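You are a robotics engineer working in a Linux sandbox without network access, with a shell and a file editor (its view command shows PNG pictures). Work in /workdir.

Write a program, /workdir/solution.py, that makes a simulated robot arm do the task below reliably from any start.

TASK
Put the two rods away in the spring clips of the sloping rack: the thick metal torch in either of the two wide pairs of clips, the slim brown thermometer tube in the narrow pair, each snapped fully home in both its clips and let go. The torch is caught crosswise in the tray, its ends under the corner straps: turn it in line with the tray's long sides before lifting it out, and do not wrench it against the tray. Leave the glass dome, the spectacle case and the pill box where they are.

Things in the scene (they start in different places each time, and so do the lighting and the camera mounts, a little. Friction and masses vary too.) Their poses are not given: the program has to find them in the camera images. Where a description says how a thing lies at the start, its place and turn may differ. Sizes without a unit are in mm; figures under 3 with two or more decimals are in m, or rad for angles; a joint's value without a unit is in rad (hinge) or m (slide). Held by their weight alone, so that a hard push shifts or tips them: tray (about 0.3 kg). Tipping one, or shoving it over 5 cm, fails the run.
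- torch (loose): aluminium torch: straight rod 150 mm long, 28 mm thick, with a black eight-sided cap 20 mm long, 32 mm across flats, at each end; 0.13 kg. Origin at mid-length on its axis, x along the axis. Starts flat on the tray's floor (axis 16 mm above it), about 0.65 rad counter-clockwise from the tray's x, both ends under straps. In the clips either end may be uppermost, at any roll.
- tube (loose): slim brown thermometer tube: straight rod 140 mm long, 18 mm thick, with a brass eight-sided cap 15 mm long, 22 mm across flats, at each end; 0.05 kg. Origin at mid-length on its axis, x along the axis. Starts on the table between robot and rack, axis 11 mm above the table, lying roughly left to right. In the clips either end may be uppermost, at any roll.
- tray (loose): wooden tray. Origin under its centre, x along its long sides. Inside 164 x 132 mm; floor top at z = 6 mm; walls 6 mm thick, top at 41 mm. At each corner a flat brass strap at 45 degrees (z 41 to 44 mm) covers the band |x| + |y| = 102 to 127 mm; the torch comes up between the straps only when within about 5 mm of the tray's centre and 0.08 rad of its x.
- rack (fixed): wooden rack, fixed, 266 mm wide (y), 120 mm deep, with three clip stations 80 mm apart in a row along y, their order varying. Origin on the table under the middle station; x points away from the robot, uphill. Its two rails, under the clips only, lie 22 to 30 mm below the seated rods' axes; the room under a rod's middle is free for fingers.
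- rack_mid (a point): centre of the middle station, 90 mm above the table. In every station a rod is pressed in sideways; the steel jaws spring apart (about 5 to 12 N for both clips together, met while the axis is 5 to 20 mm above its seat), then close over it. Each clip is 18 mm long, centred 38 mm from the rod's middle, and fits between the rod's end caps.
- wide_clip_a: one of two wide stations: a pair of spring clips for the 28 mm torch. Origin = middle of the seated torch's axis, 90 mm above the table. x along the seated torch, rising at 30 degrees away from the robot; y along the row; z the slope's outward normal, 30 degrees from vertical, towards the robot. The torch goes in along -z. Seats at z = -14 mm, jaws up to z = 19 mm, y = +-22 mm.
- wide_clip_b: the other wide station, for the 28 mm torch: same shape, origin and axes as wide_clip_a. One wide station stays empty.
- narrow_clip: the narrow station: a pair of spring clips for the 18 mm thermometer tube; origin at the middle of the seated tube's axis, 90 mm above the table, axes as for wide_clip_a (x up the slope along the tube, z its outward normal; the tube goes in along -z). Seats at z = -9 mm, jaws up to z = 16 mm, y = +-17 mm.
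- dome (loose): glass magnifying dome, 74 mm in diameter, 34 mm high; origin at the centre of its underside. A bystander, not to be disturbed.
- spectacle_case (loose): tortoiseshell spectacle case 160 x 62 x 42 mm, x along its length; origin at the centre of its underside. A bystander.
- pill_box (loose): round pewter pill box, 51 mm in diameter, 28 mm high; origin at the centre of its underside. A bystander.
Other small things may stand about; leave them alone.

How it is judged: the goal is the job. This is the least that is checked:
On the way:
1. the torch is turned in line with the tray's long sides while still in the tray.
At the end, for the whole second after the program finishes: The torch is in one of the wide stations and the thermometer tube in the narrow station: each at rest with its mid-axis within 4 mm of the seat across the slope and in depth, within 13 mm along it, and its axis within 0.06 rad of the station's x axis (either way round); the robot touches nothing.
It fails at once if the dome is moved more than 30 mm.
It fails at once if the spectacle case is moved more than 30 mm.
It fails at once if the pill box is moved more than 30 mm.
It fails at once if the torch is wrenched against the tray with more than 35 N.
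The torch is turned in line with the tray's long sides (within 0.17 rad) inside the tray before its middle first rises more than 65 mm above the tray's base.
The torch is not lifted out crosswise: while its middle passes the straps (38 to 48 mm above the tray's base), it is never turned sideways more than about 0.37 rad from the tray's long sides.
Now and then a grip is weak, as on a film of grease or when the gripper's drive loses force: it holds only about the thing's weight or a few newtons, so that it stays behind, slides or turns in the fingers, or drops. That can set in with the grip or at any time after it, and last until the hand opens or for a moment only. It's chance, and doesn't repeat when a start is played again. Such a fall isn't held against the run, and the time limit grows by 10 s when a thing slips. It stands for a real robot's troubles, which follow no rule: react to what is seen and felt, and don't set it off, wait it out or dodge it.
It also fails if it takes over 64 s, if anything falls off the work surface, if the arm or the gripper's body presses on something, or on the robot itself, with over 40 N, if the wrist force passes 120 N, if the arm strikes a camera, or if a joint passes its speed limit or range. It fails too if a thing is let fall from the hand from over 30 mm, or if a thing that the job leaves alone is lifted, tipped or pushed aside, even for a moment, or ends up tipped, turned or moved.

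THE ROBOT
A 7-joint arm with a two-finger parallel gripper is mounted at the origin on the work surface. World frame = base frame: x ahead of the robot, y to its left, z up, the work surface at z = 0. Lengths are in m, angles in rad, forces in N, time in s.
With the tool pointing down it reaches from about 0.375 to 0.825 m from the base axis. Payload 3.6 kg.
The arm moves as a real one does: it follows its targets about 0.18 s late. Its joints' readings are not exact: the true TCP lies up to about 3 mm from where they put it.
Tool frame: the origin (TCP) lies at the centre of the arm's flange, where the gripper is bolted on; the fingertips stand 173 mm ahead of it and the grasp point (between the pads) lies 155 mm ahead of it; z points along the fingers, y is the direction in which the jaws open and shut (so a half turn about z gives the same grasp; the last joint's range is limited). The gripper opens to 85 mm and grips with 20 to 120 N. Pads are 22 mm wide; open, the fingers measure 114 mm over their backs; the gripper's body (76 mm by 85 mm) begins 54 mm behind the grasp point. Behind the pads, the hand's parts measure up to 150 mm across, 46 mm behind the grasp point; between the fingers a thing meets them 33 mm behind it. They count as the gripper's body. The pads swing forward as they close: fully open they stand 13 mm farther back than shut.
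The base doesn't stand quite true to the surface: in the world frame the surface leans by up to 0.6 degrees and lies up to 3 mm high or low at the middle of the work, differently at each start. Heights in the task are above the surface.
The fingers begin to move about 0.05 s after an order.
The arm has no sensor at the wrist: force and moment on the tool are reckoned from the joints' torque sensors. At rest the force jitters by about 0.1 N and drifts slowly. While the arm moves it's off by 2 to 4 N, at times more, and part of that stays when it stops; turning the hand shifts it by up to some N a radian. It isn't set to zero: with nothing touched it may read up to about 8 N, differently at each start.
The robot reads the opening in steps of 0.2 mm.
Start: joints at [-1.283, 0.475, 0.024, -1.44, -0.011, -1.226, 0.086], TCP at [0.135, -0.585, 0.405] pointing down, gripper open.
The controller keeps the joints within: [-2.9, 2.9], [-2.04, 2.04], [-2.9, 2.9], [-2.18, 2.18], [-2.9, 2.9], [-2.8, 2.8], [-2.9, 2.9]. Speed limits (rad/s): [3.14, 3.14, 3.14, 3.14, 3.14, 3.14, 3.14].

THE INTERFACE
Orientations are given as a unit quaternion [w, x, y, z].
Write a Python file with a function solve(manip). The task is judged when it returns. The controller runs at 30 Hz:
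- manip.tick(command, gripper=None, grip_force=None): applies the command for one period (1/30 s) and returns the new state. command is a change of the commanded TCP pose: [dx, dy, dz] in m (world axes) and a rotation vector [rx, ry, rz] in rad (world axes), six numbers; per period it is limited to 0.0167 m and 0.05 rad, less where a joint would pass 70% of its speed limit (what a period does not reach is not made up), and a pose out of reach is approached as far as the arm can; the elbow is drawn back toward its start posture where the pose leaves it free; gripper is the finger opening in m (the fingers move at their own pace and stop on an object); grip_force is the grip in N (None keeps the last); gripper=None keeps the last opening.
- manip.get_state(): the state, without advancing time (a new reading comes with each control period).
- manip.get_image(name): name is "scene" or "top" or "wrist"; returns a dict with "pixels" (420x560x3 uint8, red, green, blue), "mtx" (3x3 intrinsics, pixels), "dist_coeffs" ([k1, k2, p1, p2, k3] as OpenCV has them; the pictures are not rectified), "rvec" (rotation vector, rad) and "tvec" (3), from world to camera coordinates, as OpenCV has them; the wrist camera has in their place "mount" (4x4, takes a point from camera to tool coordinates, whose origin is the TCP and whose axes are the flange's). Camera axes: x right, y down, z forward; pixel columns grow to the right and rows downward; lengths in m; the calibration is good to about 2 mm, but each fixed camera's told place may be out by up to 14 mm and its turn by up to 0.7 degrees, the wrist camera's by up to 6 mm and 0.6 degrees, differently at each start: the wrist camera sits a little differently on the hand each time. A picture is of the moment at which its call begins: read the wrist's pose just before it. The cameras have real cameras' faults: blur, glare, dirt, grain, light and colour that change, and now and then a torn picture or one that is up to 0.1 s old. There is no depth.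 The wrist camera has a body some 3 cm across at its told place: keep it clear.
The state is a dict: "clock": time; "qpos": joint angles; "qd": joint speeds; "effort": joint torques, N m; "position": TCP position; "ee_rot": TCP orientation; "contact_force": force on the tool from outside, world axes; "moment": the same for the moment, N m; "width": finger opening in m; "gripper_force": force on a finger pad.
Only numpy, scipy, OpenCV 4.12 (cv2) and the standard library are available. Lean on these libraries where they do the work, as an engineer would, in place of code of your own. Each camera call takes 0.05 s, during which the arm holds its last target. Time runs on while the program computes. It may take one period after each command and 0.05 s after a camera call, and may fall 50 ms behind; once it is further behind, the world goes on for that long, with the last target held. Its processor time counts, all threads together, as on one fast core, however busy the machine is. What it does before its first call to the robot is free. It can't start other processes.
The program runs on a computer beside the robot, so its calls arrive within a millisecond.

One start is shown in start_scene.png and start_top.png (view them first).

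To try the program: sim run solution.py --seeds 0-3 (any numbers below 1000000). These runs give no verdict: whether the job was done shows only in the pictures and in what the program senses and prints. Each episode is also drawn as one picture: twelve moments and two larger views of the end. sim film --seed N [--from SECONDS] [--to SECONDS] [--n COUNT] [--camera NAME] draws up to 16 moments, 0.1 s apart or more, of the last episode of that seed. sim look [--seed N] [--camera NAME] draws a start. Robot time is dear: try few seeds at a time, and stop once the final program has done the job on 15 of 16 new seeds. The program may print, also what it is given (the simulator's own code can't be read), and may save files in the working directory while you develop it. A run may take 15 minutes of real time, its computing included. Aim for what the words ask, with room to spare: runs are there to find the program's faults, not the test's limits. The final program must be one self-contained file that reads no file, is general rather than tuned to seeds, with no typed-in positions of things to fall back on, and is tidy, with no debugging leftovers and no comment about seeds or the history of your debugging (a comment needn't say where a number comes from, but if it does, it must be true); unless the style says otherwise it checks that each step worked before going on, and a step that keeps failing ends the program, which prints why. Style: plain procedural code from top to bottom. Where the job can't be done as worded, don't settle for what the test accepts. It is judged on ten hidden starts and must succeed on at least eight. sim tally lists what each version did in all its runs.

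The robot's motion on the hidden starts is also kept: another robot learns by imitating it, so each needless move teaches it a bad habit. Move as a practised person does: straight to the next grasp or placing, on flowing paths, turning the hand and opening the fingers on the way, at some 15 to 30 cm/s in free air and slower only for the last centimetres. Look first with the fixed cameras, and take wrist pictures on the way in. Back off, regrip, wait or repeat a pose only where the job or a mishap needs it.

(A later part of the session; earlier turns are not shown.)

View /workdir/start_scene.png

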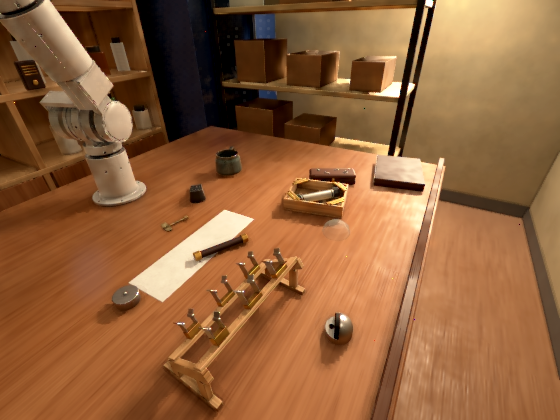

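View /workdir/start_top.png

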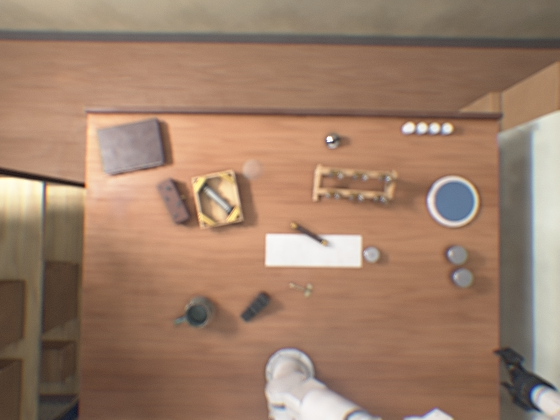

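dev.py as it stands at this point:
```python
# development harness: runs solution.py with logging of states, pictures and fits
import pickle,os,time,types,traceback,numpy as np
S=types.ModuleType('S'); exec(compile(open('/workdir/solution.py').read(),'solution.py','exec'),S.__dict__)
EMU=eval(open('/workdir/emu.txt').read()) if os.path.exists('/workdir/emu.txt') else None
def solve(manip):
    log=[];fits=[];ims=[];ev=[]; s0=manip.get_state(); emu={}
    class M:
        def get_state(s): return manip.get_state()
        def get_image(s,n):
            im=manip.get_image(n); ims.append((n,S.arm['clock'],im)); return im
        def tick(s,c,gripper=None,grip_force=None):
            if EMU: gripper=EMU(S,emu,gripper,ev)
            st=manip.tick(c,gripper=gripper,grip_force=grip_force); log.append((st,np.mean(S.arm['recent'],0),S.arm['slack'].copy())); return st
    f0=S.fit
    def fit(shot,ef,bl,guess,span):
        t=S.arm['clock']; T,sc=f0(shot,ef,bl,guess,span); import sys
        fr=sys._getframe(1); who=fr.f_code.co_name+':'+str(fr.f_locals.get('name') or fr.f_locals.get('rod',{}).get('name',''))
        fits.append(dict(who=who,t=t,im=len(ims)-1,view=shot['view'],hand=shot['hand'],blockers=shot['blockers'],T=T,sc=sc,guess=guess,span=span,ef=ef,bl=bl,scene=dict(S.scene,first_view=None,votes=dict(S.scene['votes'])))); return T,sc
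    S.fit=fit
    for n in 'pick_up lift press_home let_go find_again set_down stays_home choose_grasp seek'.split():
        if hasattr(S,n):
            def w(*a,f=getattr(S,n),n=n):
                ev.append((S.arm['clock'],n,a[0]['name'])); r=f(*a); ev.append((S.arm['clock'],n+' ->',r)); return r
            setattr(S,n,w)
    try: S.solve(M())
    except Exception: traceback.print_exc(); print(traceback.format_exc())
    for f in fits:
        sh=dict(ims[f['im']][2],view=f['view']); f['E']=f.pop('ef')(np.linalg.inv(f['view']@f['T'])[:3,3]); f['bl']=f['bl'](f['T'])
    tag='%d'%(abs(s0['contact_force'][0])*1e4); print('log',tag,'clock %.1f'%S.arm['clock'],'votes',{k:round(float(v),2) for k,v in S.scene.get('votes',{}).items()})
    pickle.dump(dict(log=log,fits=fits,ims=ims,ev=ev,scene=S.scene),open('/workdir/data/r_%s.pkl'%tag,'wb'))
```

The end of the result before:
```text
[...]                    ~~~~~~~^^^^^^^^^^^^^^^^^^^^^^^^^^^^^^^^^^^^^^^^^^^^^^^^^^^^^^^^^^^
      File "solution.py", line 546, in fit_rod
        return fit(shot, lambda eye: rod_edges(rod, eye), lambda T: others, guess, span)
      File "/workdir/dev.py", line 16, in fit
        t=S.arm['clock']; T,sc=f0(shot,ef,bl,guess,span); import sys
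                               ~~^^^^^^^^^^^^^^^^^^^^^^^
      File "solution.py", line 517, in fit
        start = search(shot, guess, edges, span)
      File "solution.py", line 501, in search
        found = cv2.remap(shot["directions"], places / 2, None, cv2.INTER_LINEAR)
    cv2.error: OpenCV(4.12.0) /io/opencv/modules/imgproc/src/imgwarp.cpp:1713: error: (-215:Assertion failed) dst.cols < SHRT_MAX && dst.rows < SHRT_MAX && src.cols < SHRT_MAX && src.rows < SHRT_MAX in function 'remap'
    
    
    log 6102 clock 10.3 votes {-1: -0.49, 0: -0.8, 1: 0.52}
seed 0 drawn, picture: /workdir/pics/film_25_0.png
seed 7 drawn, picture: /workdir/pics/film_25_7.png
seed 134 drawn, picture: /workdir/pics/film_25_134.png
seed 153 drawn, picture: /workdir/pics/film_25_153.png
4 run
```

```bash
cd /workdir; sed -i 's/traceback.print_exc(); print(traceback.format_exc())/print(traceback.format_exc()[-500:])/' dev.py; python3 show.py 49083; cp a.png a1.png; python3 show.py 6102;  cp a.png a2.png; cp b.png b2.png; python3 show.py 17754 | grep -v EV; cp a.png a3.png; python3 show.py 44751 | grep -v EV
```

View /workdir/a1.png

View /workdir/a2.png

View /workdir/b.png

```text
0.00 refit:rack             im1 sc 0.59  delta [  4.5 -13.    2.7] [  0.9   0.4 -21. ]  at [658.  -90.4  92.7]
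0.52    EV pick_up tube
0.52    EV choose_grasp tube
0.52    EV choose_grasp -> True
0.52 calibrate_wrist:       im2 sc 0.87  delta [ 1.3 -0.2  1.1] [-0.1 -0.4  3.3]  at [ 136.5 -586.2  250.5]
3.88 fit_rod:tube           im3 sc 0.59  delta [-9.1  5.6  3.2] [-0.   0.5 21.4]  at [570.5 -72.5  14.2]
4.00 refit:rack             im3 sc 0.55  delta [-0.   1.1  3.3] [-3.3 -2.6 35.7]  at [650.3 -87.5  93.3]
4.07 look_for_neighbours:tube im3 sc 0.26  delta [ 13.7 -38.    0.7] [ 0. -0. -0.]  at [ 584.2 -110.5   28.7]
4.13    EV choose_grasp tube
4.13    EV choose_grasp -> True
4.74 fit_rod:tube           im4 sc 0.50  delta [ 0.4 -0.3 -1.9] [ 0.  -0.3  9. ]  at [570.6 -72.   12.2]
6.46    EV pick_up -> False
6.46    EV let_go tube
6.83    EV let_go -> None
6.83    EV find_again tube
8.46    EV seek tube
0.00 refit:rack             im1 sc 0.66  delta [-9.3 10.7  0.7] [ 2.6  0.  22.3]  at [ 510.7 -155.3   90.7]
0.46    EV pick_up tube
0.46    EV choose_grasp tube
0.46    EV choose_grasp -> True
0.46 calibrate_wrist:       im2 sc 0.87  delta [-0.2  2.6  0.8] [-0.1 -0.2  4.6]  at [ 141.6 -581.6  246.6]
2.34 fit_rod:tube           im3 sc 0.55  delta [-3.7 -2.1  2.4] [-0.   0.6 -6.3]  at [ 435.3 -145.8   13.4]
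2.46 refit:rack             im3 sc 0.47  delta [-1.   4.1  2. ] [ 7.  -0.6 24.4]  at [ 518.3 -157.7   92. ]
2.52 look_for_neighbours:tube im3 sc 0.00  delta [0. 0. 0.] [0. 0. 0.]  at [ 435.3 -145.8   28. ]
2.56    EV choose_grasp tube
2.56    EV choose_grasp -> True
2.89 fit_rod:tube           im4 sc 0.55  delta [2.7 0.2 1.5] [ 0.   0.5 -3.6]  at [ 434.5 -148.4   14.9]
4.11    EV pick_up -> True
4.11    EV lift tube
4.11    EV lift -> True
4.11    EV press_home tube
6.01 fit_rod:tube           im5 sc 0.47  delta [1.  0.2 0.1] [-0.  17.6 -5.7]  at [ 448.9 -103.1  148.6]
6.12 fit_rod:tube           im5 sc 0.48  delta [-1.7  0.1 -2.1] [-0.2 37.5 -4.6]  at [ 447.5 -102.4  145.4]
6.19 refit:rack             im5 sc 0.45  delta [-2.  -1.4 -0.9] [ 1.5 -1.5  7.4]  at [ 516.3 -159.2   91.1]
6.49 fit_rod:tube           im6 sc 0.48  delta [1.3 0.2 0.4] [-0.  14.5 -3.7]  at [468.9 -83.1 162.5]
6.61 fit_rod:tube           im6 sc 0.48  delta [ 0.4  0.2 -0.4] [-0.1 21.5 -3. ]  at [468.6 -83.1 161.4]
6.67 refit:rack             im6 sc 0.56  delta [-0.5 -0.5 -0.1] [ 0.2  0.3 -5.7]  at [ 515.8 -159.7   91. ]
7.71 fit_rod:tube           im7 sc 0.44  delta [-0.   0.2 -0.4] [ 0.  12.  -3.4]  at [510.9 -80.7  92.4]
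7.83 fit_rod:tube           im7 sc 0.47  delta [-4.4 -0.1 -3.6] [ 0.1 48.1  2.8]  at [508.7 -80.9  87.5]
7.89    EV press_home -> True
7.89    EV let_go tube
8.12    EV let_go -> None
8.12    EV stays_home tube
8.59 fit_rod:tube           im8 sc 0.50  delta [-11.8  -0.7 -15.8] [ 0.  23.9 -2.7]  at [503.1 -80.5  76.5]
8.94 fit_rod:tube           im9 sc 0.52  delta [-10.8  -0.4 -14.6] [ 0.  29.1 -2.6]  at [503.4 -80.3  78.1]
9.06 fit_rod:tube           im10 sc 0.51  delta [-10.9  -0.4 -14.7] [ 0.  31.8 -2.6]  at [503.3 -80.3  78. ]
9.54    EV stays_home -> False
9.54    EV find_again tube
10.31    EV seek tube
0.00 refit:rack             im1 sc 0.51  delta [-15.7  -1.4   8.6] [  1.7   1.7 -13.3]  at [ 624.2 -241.5   98.6]
0.33 calibrate_wrist:       im2 sc 0.83  delta [-3.1 -1.2  1.5] [0.5 0.  1.9]  at [ 134.3 -582.3  248.8]
2.74 fit_rod:tube           im3 sc 0.45  delta [-4.3  8.7 -2.1] [  0.   -0.2 -35.7]  at [510.9 -70.8   8.9]
2.86 look_for_neighbours:tube im3 sc 0.24  delta [ 7.2 32.6 -0.5] [-0. -0. -0.]  at [518.1 -38.2  27.5]
3.36 fit_rod:tube           im4 sc 0.48  delta [-2.1 -0.6  3.7] [ 0.   0.  11.7]  at [509.7 -72.6  12.6]
3.48 fit_rod:tube           im5 sc 0.46  delta [-0.  -0.3 -0. ] [0.  0.3 0.4]  at [509.8 -72.8  12.6]
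5.86 fit_rod:tube           im6 sc 0.46  delta [-0.9  0.6 -2.7] [-0.   9.9  0.9]  at [ 545.1 -216.3  138.1]
5.97 fit_rod:tube           im6 sc 0.52  delta [-3.3  0.2 -7.7] [-0.1 57.8 -2.4]  at [ 544.7 -217.1  132.6]
6.04 refit:rack             im6 sc 0.23  delta [-0.4  2.6 -0.5] [  0.    1.6 -11. ]  at [ 630.8 -236.1   89.5]
6.34 fit_rod:tube           im7 sc 0.47  delta [-0.3  0.1 -1.3] [-0.  -5.3 -2.3]  at [ 574.1 -300.1  155.4]
6.46 fit_rod:tube           im7 sc 0.38  delta [ 0.4 -0.1 -3.6] [ -0.2 -56.5   2.1]  at [ 575.7 -300.5  153.6]
6.53 refit:rack             im7 sc 0.37  delta [-1.9  1.5  4.2] [ 4.6 -1.5 -0.8]  at [ 629.2 -237.1   94.2]
6.59 fit_rod:tube           im8 sc 0.53  delta [-0.   0.1 -0.6] [-0.  -9.4 -1.5]  at [ 582.2 -310.8  149.7]
6.71 refit:rack             im8 sc 0.52  delta [ 0.1 -0.2 -1.1] [ 4.4 -1.  -1.7]  at [ 629.3 -237.3   93.1]
8.47 fit_rod:tube           im9 sc 0.43  delta [ 0.2  0.1 -0.9] [-0.   9.4 -2. ]  at [ 622.2 -316.4   88.1]
8.59 fit_rod:tube           im9 sc 0.44  delta [ 0.  -0.1 -4.3] [  0.  -15.2  -0.6]  at [ 623.7 -316.8   85.2]
9.36 fit_rod:tube           im10 sc 0.46  delta [ -9.3  -1.1 -17.5] [ 0.  82.9 -6.7]  at [ 611.8 -316.7   77. ]
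9.71 fit_rod:tube           im11 sc 0.51  delta [ -7.7  -0.6 -13.5] [ 0.1 65.6 -2.2]  at [ 611.3 -316.1   81.2]
12.12 refit:tray             im12 sc 0.25  delta [-2.9 -7.1 -0.2] [  0.1  -0.7 -11.3]  at [394.1 303.2  -0.2]
13.14 refit:tray             im13 sc 0.42  delta [-0.3 -9.   3.7] [ -0.3  -0.8 -16.8]  at [396.2 300.6   3.7]
13.26 fit_rod:torch          im13 sc 0.53  delta [2.5 1.  3.1] [ 0.  -0.5 22.1]  at [398.2 302.4  28.7]
13.76 refit:tray             im14 sc 0.39  delta [ 0.  -0.3  1.4] [ 1.3  3.3 -0.1]  at [396.1 300.3   5.1]
13.88 fit_rod:torch          im14 sc 0.42  delta [ 0.4 -0.1 -0.7] [ 0.  -0.4 -0.2]  at [398.6 302.2  29.4]
15.97 fit_rod:torch          im15 sc 0.57  delta [-0.7  0.2 -2.2] [0.  9.6 2.7]  at [395.6 300.8  28.3]
16.09 refit:tray             im15 sc 0.35  delta [ 1.7 -0.2  0.2] [ 2.3 -1.6 -4.7]  at [397.8 299.7   5.3]
16.19 fit_rod:torch          im16 sc 0.58  delta [-0.7  0.3 -2.2] [0.  9.2 2. ]  at [396.2 301.3  28.3]
16.31 refit:tray             im16 sc 0.36  delta [ 1.7 -0.3  0.4] [ 2.2 -1.2 -1.9]  at [397.7 299.5   5.5]
18.71 fit_rod:torch          im17 sc 0.52  delta [-0.5 -0.3 -2.2] [ 0.   5.  -3.1]  at [ 585.7 -120.4  149.4]
18.82 refit:rack             im17 sc 0.28  delta [ 3.2 -2.5 -1.7] [ 0.  -0.5  4.3]  at [ 632.2 -240.1   91.3]
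18.89 fit_rod:torch          im18 sc 0.46  delta [-1.1 -0.2 -3.6] [-0.  15.2  2.9]  at [ 600.4 -147.5  141.3]
19.01 fit_rod:torch          im18 sc 0.46  delta [-1.3 -0.2 -3.6] [-0.  23.9  2.4]  at [ 600.3 -147.4  141.2]
19.07 refit:rack             im18 sc 0.29  delta [ 0.7 -1.1  0.2] [ 1.7  0.4 -2.6]  at [ 629.9 -238.4   93.2]
19.14 fit_rod:torch          im19 sc 0.40  delta [-2.6 -0.2 -4.9] [ 0.   1.5 -1.3]  at [ 614.7 -150.3  127.5]
19.26 fit_rod:torch          im19 sc 0.40  delta [-2.5 -0.4 -6. ] [  0.  -12.3   1. ]  at [ 615.4 -150.5  126.6]
19.32 refit:rack             im19 sc 0.48  delta [ 0.3 -1.3 -0.4] [ 0.2 -0.1 -2.8]  at [ 629.4 -238.6   92.7]
19.39 fit_rod:torch          im20 sc 0.54  delta [ 0.1 -0.2  0.1] [ 0.  -4.3 -0.7]  at [ 617.3 -152.2  125.1]
19.51 refit:rack             im20 sc 0.56  delta [-0.  -0.1 -0.3] [ 2.3 -2.1 -0.6]  at [ 629.4 -238.6   92.4]
20.68 fit_rod:torch          im21 sc 0.44  delta [-0.1 -0.3 -0.3] [0.  7.8 1.1]  at [ 637.5 -160.2   91. ]
20.79 fit_rod:torch          im21 sc 0.45  delta [-0.4 -0.2  0.2] [-0.  22.2  0.1]  at [ 637.1 -160.    91.3]
21.56 fit_rod:torch          im22 sc 0.59  delta [-4.5  0.1 -8.1] [ 0.  -0.4  0.8]  at [ 631.3 -158.    88.4]
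0.00 refit:rack             im1 sc 0.63  delta [ 3.4  5.2 -0.6] [  0.8   2.9 -11.2]  at [ 524.2 -201.5   89.4]
0.45 calibrate_wrist:       im2 sc 0.76  delta [ 2.9  5.1 -2.8] [ 0.  -0.3 -2.9]  at [ 139.4 -585.1  245.4]
3.30 fit_rod:tube           im3 sc 0.63  delta [19.6 -6.9 -7.4] [ -0.   -0.1 -36.5]  at [ 417.4 -178.     3.6]
3.42 refit:rack             im3 sc 0.43  delta [-4.6 -4.2  2.3] [-0.5 -0.1 -1.3]  at [ 520.1 -189.3   92.3]
3.48 look_for_neighbours:tube im3 sc 0.08  delta [ 24.3 -75.5  -0.6] [0. 0. 0.]  at [ 441.6 -253.5   27.4]
3.98 fit_rod:tube           im4 sc 0.63  delta [-1.1  1.7  5.8] [-0.   0.7 -6.5]  at [ 415.7 -179.1    9.3]
4.10 fit_rod:tube           im5 sc 0.62  delta [-0.2  0.   1.2] [-0.   0.6  2.9]  at [ 415.7 -179.3   10.6]
7.08 fit_rod:tube           im6 sc 0.55  delta [-1.4 -0.3 -2.1] [-0.  10.7 -1.5]  at [ 438.6 -233.5  142. ]
7.20 refit:rack             im6 sc 0.43  delta [ 3.5 -4.6 -2.5] [ 4.9  0.5 -3.1]  at [ 522.7 -194.4   89.8]
7.60 fit_rod:tube           im7 sc 0.55  delta [-1.2 -0.2 -1.1] [-0.   9.3 -2.2]  at [ 465.8 -256.9  155.9]
7.72 refit:rack             im7 sc 0.49  delta [-0.2 -0.2 -0.7] [ 1.2 -1.1  6. ]  at [ 522.4 -194.6   89.1]
8.82 fit_rod:tube           im8 sc 0.46  delta [-0.5  0.1  0.8] [ 0.  -3.6 -0.1]  at [ 505.4 -273.    88.1]
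8.93 fit_rod:tube           im8 sc 0.46  delta [-0.5  0.1  0.6] [  0.  -11.6  -0.1]  at [ 505.6 -273.    88. ]
9.70 fit_rod:tube           im9 sc 0.58  delta [ -4.6  -0.  -16.4] [  0.  -73.8  -4.5]  at [ 504.2 -272.6   76.6]
10.22 fit_rod:tube           im10 sc 0.61  delta [ -6.1  -0.1 -10.9] [-0.2 68.4 -4.9]  at [ 500.2 -271.9   80.6]
12.17 refit:tray             im11 sc 0.34  delta [-5.5 -4.6  0.1] [  0.9   0.3 -59.7]  at [565.1 232.3   0.1]
13.25 refit:tray             im12 sc 0.60  delta [-5.9 -4.5 -0.2] [  4.2   4.2 -61.5]  at [564.6 232.3  -0.2]
13.37 fit_rod:torch          im12 sc 0.77  delta [-0.5  1.2 -0.6] [ 0.  -0.1 13.3]  at [563.5 232.7  21.2]
13.93 refit:tray             im13 sc 0.51  delta [-0.1 -0.4  0.2] [1.9 2.3 2.2]  at [564.6 231.8  -0.1]
14.05 fit_rod:torch          im13 sc 0.74  delta [0.4 0.  0.5] [-0.   0.7 -1.8]  at [563.7 232.5  21.9]
16.48 fit_rod:torch          im14 sc 0.74  delta [ 0.4 -0.1  0.8] [ 0.   2.1 -2.6]  at [566.  231.4  22.9]
16.60 refit:tray             im14 sc 0.59  delta [ 0.7 -0.5  0.2] [ 1.4 -0.6 -2. ]  at [565.4 231.5   0.1]
18.43 fit_rod:torch          im15 sc 0.67  delta [ 0.4 -0.   0.9] [ 0.   1.9 -3.6]  at [506.3 -61.9 149.7]
18.55 refit:rack             im15 sc 0.47  delta [-1.2  0.2 -0.2] [-1.2 -0.2 -0.2]  at [ 521.3 -194.2   88.9]
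19.75 fit_rod:torch          im16 sc 0.65  delta [0.1 0.1 0.9] [-0.  19.3 -2.8]  at [ 534.1 -115.2   87.8]
20.57 fit_rod:torch          im17 sc 0.72  delta [-5.8 -0.3 -6.7] [-0.  61.8 -1. ]  at [ 525.6 -113.9   85. ]
```

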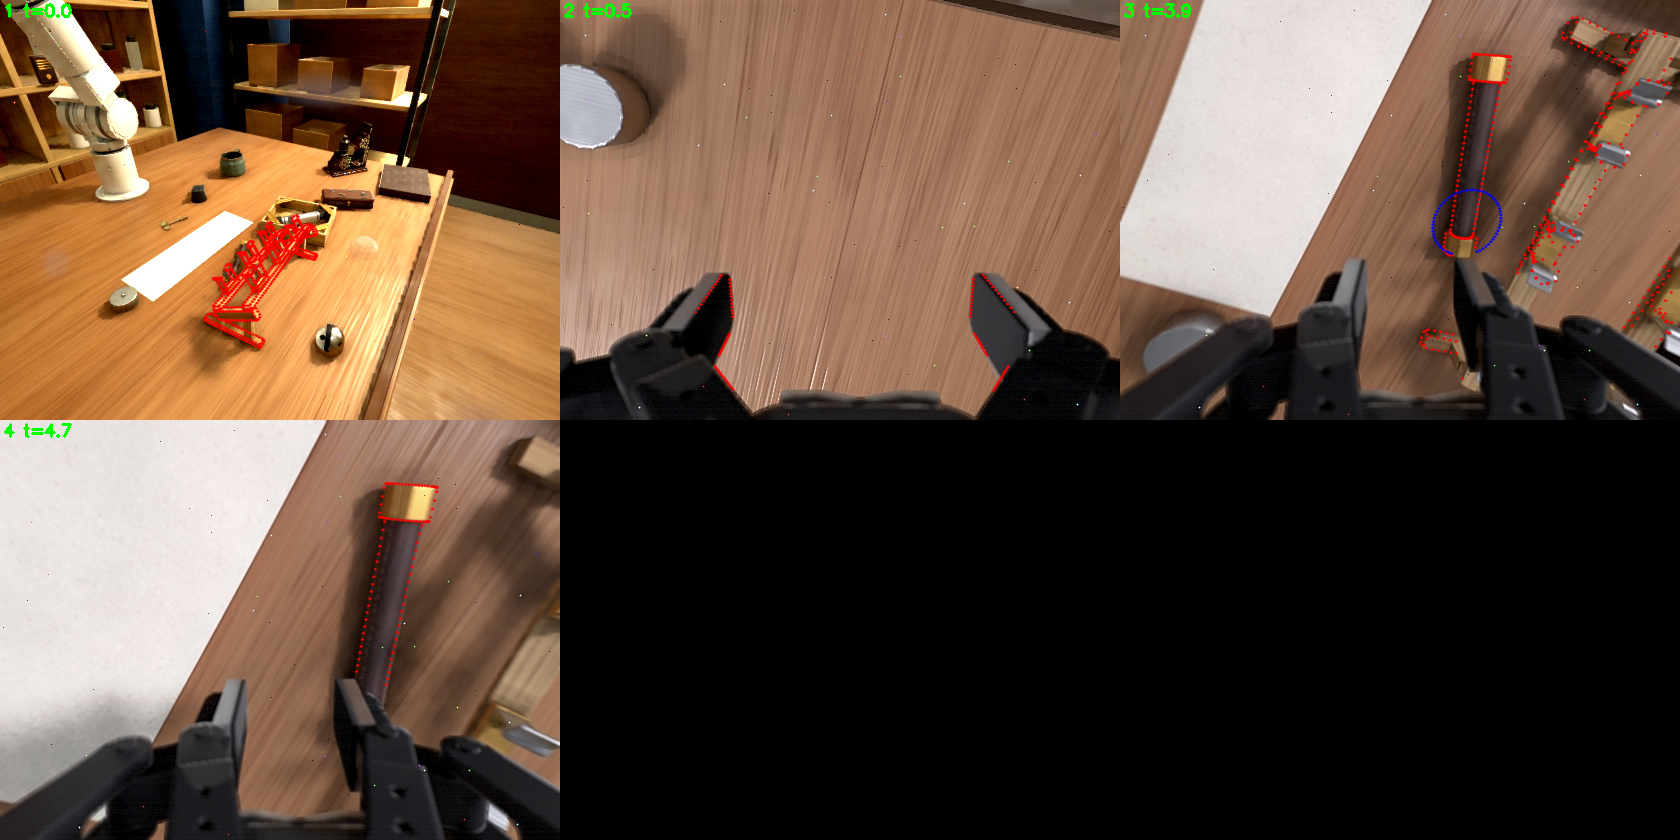

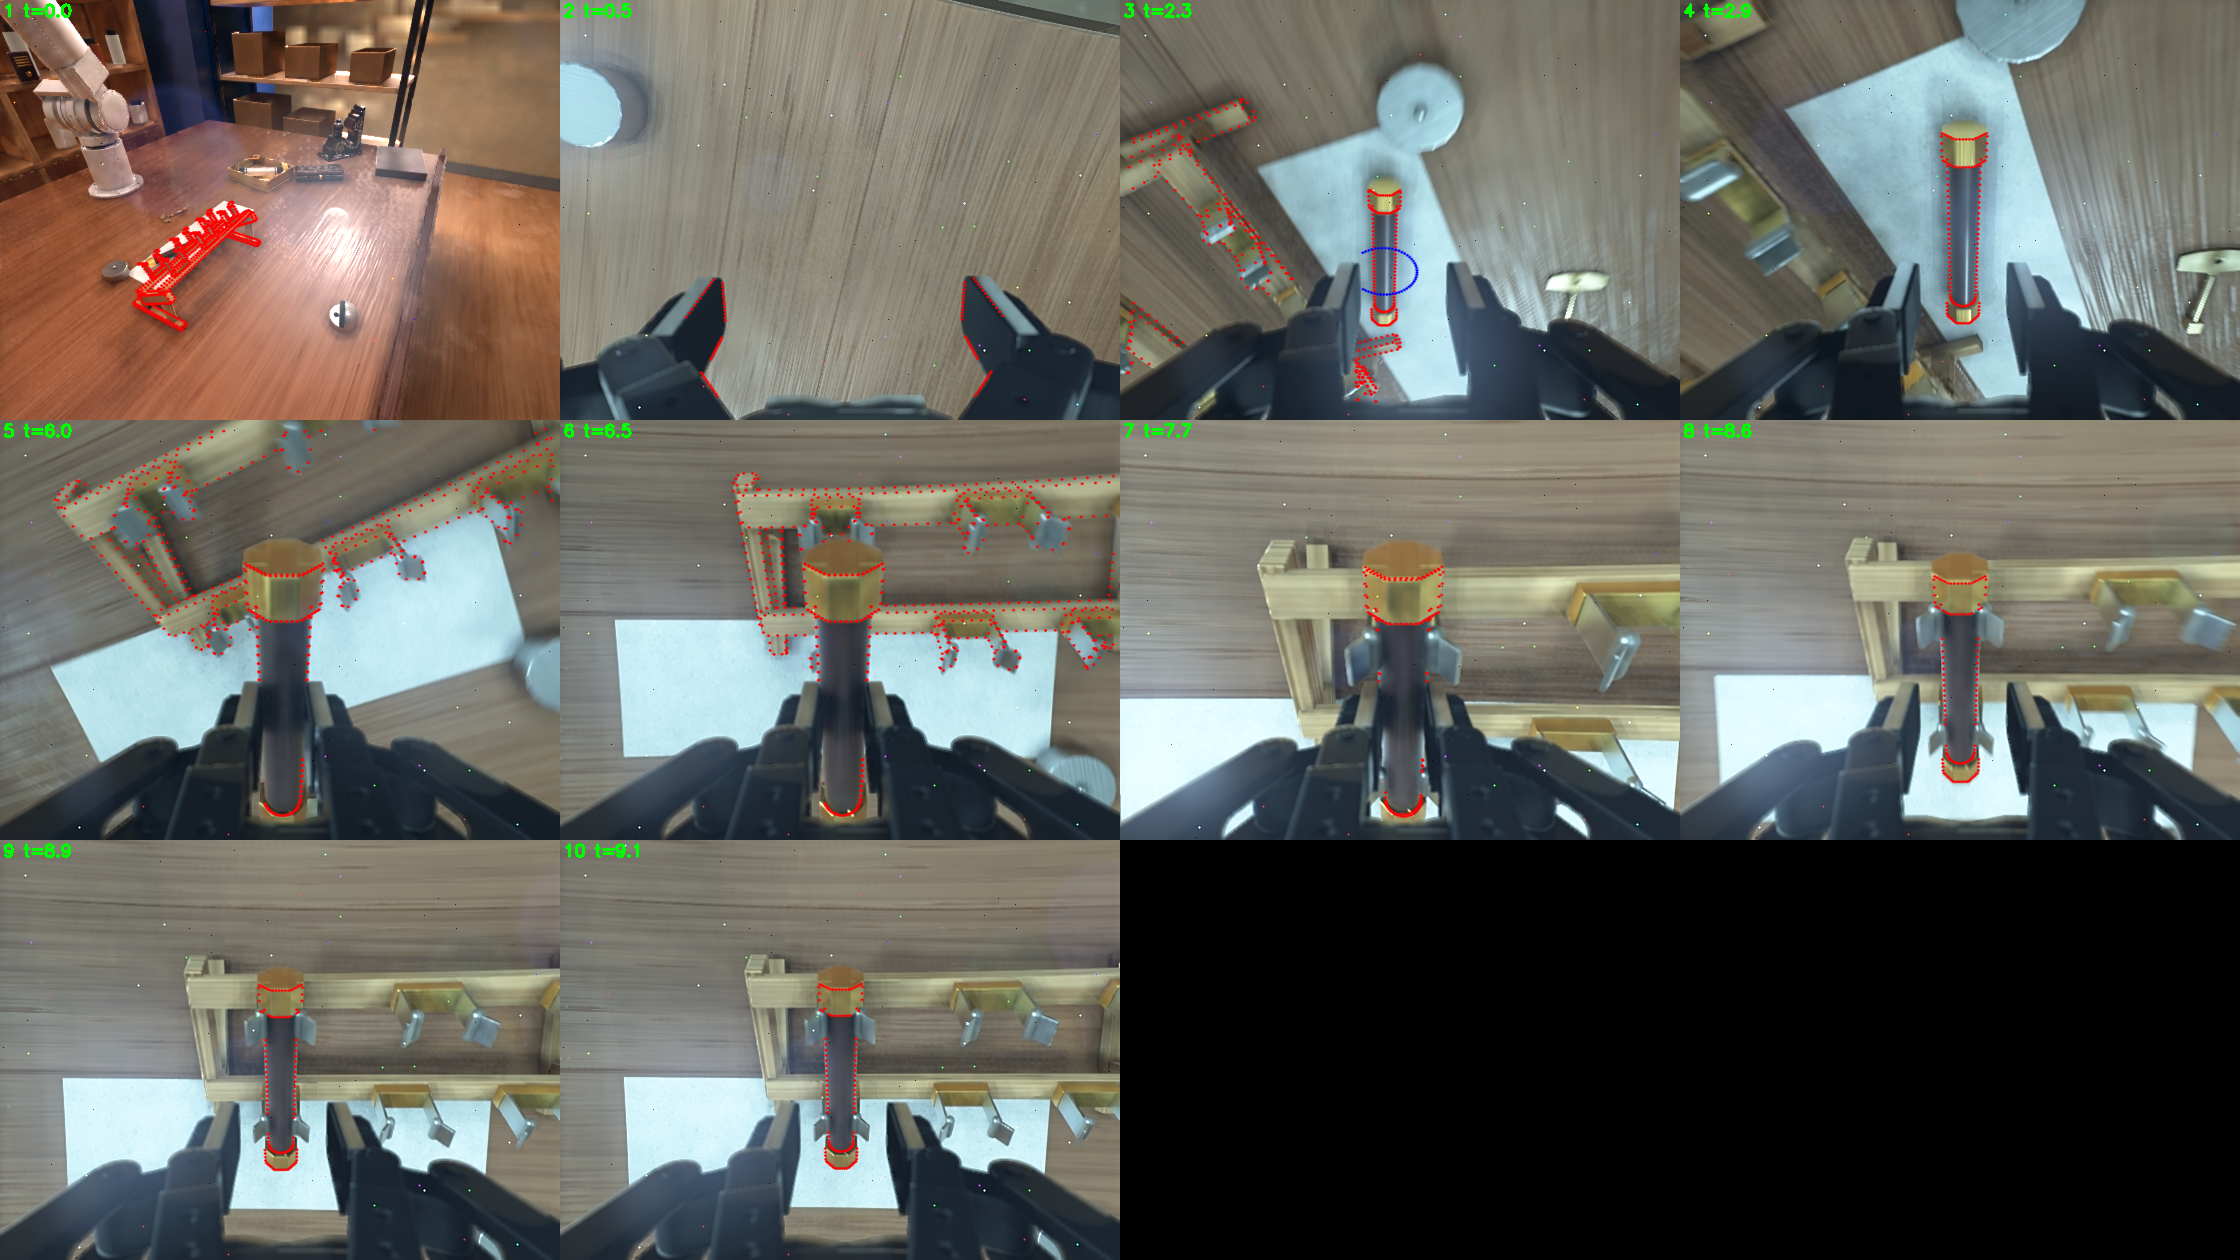

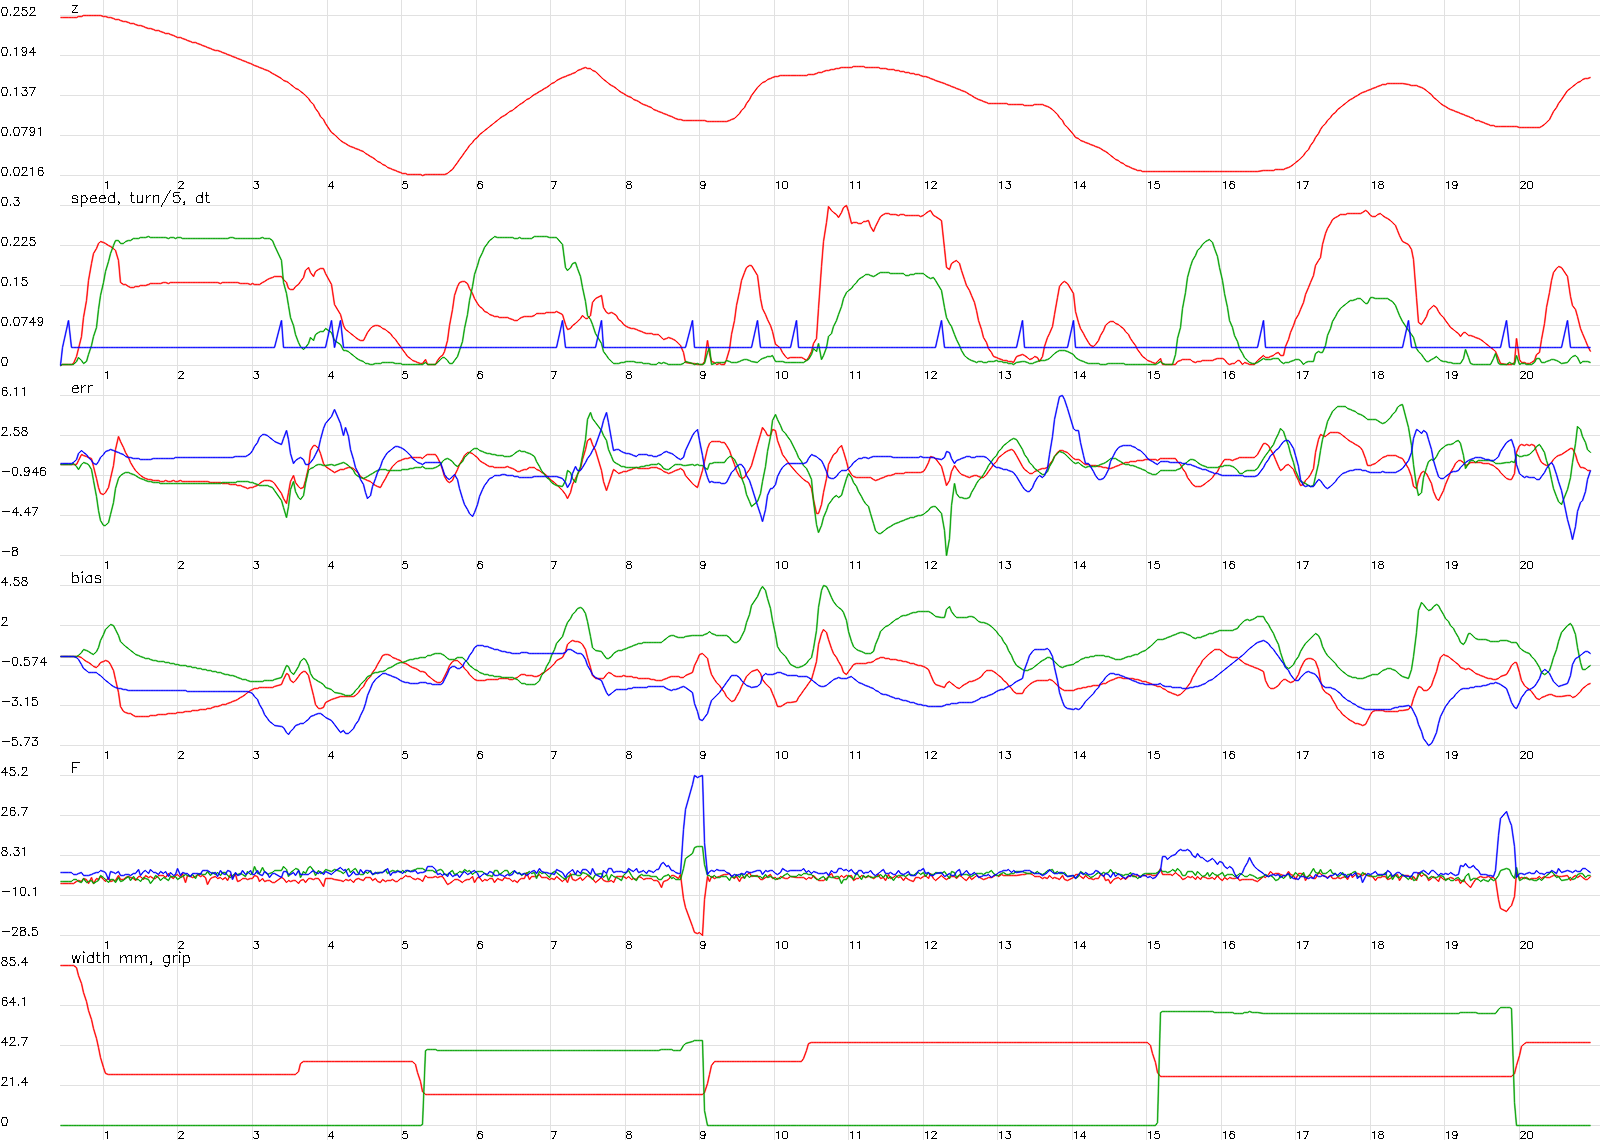

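```bash
cd /workdir; sim film --seed 153 --from 5.6 --to 6.7 --n 8 --camera wrist; cat > q1.py <<'E'
import pickle,sys,numpy as np, solution as S
np.set_printoptions(suppress=True,linewidth=190,precision=1)
d=pickle.load(open('data/r_49083.pkl','rb')); T=[f for f in d['fits'] if 'fit_rod' in f['who']][-1]['T']
for st,_,_ in d['log']:
    if 5.8<st['clock']<6.5: S.arm['forces']=[]; S.read(st); h=np.linalg.inv(T)@S.arm['hand']; print(round(st['clock'],2),h[:3,3]*1e3,S.rotvec(h)*100,round(st['width']*1e3,1),st['gripper_force'],st['contact_force'])
for tag in('4646','6102','17754','44751'):
    d=pickle.load(open('data/r_%s.pkl'%tag,'rb'))
    for e in d['ev']:
        if e[1]=='let_go':
            t0=[x[0] for x in d['ev'] if x[1]=='pick_up ->' and x[0]<e[0]][-1]; f=[f for f in d['fits'] if f['t']>t0 and 'rack' not in f['who'] and 'tray' not in f['who']][0]; held=np.linalg.inv(f['hand'])@f['guess']
            rack=[f for f in d['fits'] if 'rack' in f['who'] and f['t']<e[0]][-1]['T']; row=[]
            for st,_,_ in d['log']:
                if e[0]-1<st['clock']<e[0]:
                    S.arm['forces']=[]; S.read(st); h=np.linalg.inv(rack@S.SLOPE)@S.arm['hand']@held; row.append('%.1f:%.0f'%(h[2,3]*1e3,st['contact_force']@(rack@S.SLOPE)[:3,2]))
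            print(tag,e[2],' '.join(row))
E
python3 q1.py; ls -t pics | head -1
```

```text
picture: /workdir/pics/part_0_153.png
5.83 [-16.3  51.1  14.3] [-20.7   8.6  12.8] 34.0 0.0 [-6.6 -0.9  2.7]
5.86 [-16.3  51.1  14.1] [-20.7   8.6  12.8] 34.0 0.0 [-6.7 -1.5  3. ]
5.89 [-16.4  51.1  14. ] [-20.7   8.6  12.8] 34.0 0.0 [-6.8 -1.3  2.5]
5.92 [-16.5  51.2  13.9] [-20.7   8.6  12.8] 34.0 0.0 [-6.4 -1.   2.7]
5.96 [-16.7  51.3  13.9] [-20.7   8.6  12.8] 34.0 0.0 [-6.8 -1.3  1.9]
5.99 [-16.8  51.3  13.9] [-20.7   8.6  12.8] 34.0 0.0 [-6.8 -1.3  2.1]
6.03 [-16.9  51.4  13.9] [-20.7   8.6  12.7] 34.0 0.0 [-6.8 -1.7  1.9]
6.06 [-17.   51.5  13.9] [-20.7   8.6  12.7] 34.0 0.0 [-6.4 -1.3  1.3]
6.09 [-17.1  51.5  14. ] [-20.7   8.6  12.7] 34.0 0.0 [-6.1 -1.5  1.5]
6.12 [-17.2  51.6  14. ] [-20.7   8.6  12.7] 34.0 0.0 [-7.  -1.7  1.8]
6.16 [-17.2  51.6  14. ] [-20.7   8.6  12.7] 32.6 0.0 [-7.2 -1.4  1.2]
6.19 [-17.3  51.7  14. ] [-20.7   8.6  12.7] 28.1 0.0 [-7.3 -1.1  1.7]
6.22 [-17.3  51.7  14.1] [-20.7   8.6  12.7] 23.1 0.0 [-7.3 -0.8  0.9]
6.26 [-17.4  51.7  14.1] [-20.7   8.6  12.6] 18.2 0.0 [-7.5 -0.4  1.4]
6.29 [-17.4  51.8  14.1] [-20.7   8.6  12.6] 13.2 0.0 [-7.6 -0.3  1.4]
6.33 [-17.5  51.8  14.1] [-20.7   8.6  12.6] 8.2 0.0 [-7.5 -0.3  1.7]
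6.36 [-17.5  51.8  14.1] [-20.7   8.6  12.6] 3.2 0.0 [-7.7 -0.4  1.6]
6.39 [-17.5  51.8  14.1] [-20.7   8.6  12.6] 0.4 0.0 [-7.7 -0.5  1.8]
6.42 [-17.5  51.8  14.2] [-20.7   8.6  12.6] 0.0 0.0 [-7.6 -0.3  1.5]
6.46 [-17.5  51.8  14.2] [-20.7   8.6  12.6] 0.0 0.0 [-7.5 -0.5  1.5]
6.49 [-17.5  51.8  14.2] [-20.7   8.6  12.6] 0.0 0.0 [-7.3 -0.7  1.5]
4646 tube 34.9:-1 33.3:-0 31.7:-1 30.3:-1 28.9:-1 27.7:-0 26.5:-0 25.3:-1 24.2:-0 23.1:0 21.9:1 20.8:-1 19.6:0 18.4:0 17.2:0 15.9:-0 14.8:5 13.8:3 12.7:4 11.5:5 10.3:5 9.0:5 7.7:4 6.4:3 5.1:0 4.0:-2 3.0:-2 2.2:-2 1.6:-2
4646 torch 20.1:4 18.7:2 17.4:3 16.0:5 14.7:5 13.3:4 11.9:3 10.5:2 9.1:2 7.7:1 6.4:-1 5.0:-2 3.8:-2 2.6:-3 1.7:-3 0.9:-3 0.3:-2 -0.1:8 -0.2:10 -0.2:12 -0.2:13 -0.2:14 -0.3:16 -0.3:17 -0.3:19 -0.3:20 -0.3:22 -0.3:23 -0.4:24
6102 tube 44.6:1 42.4:2 40.3:2 38.2:0 36.2:0 34.2:0 32.2:1 30.2:1 28.3:2 26.4:2 24.5:1 22.5:0 20.6:1 18.7:0 17.0:6 15.4:8 13.8:5 11.9:5 10.0:4 8.2:2 6.5:0 4.9:-1 3.4:-1 2.6:28 2.5:42 2.2:61 2.2:62 2.2:56
17754 tube 17.8:2 16.7:0 15.5:1 13.9:1 12.3:-0 10.8:-0 9.4:-1 8.1:-4 7.0:-5 6.0:-4 5.2:-2 4.7:-1 4.4:-0 4.2:0 4.1:1 4.0:1 4.0:2 3.9:3 3.9:3 3.9:3 3.9:4 3.9:3 3.9:4 3.9:3 3.9:3 3.9:3 3.9:2 3.9:2
17754 torch 45.0:-2 44.1:-2 42.7:-2 40.8:-1 38.6:-3 36.2:-1 33.7:-3 31.2:-2 28.8:-3 26.4:-0 24.2:1 22.0:1 20.0:1 18.1:2 16.3:1 14.4:-1 12.6:-3 10.9:-4 9.3:-6 7.9:-6 6.6:-6 5.5:-5 4.6:-3 4.2:12 4.1:23 4.1:30 4.1:30 4.1:31
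44751 tube 42.1:1 39.7:3 37.4:2 35.1:2 32.9:3 30.8:1 28.7:2 26.7:2 24.7:1 22.7:2 20.7:2 18.8:2 16.9:3 15.0:3 13.3:7 11.7:6 10.0:4 8.4:4 6.7:2 5.1:1 3.6:1 2.2:1 1.0:-0 0.3:23 0.1:34 -0.1:48 -0.1:54 -0.1:53
44751 torch 44.5:1 41.2:1 38.1:1 35.1:1 32.4:1 29.9:0 27.6:1 25.4:0 23.4:1 21.4:1 19.7:5 18.0:4 16.3:6 14.5:5 12.7:5 10.9:5 9.2:3 7.5:2 6.0:-0 4.5:0 3.2:0 1.9:-0 0.8:-0 -0.2:-1 -1.0:2 -1.4:21 -1.5:30 -1.5:33
part_0_153.png
```

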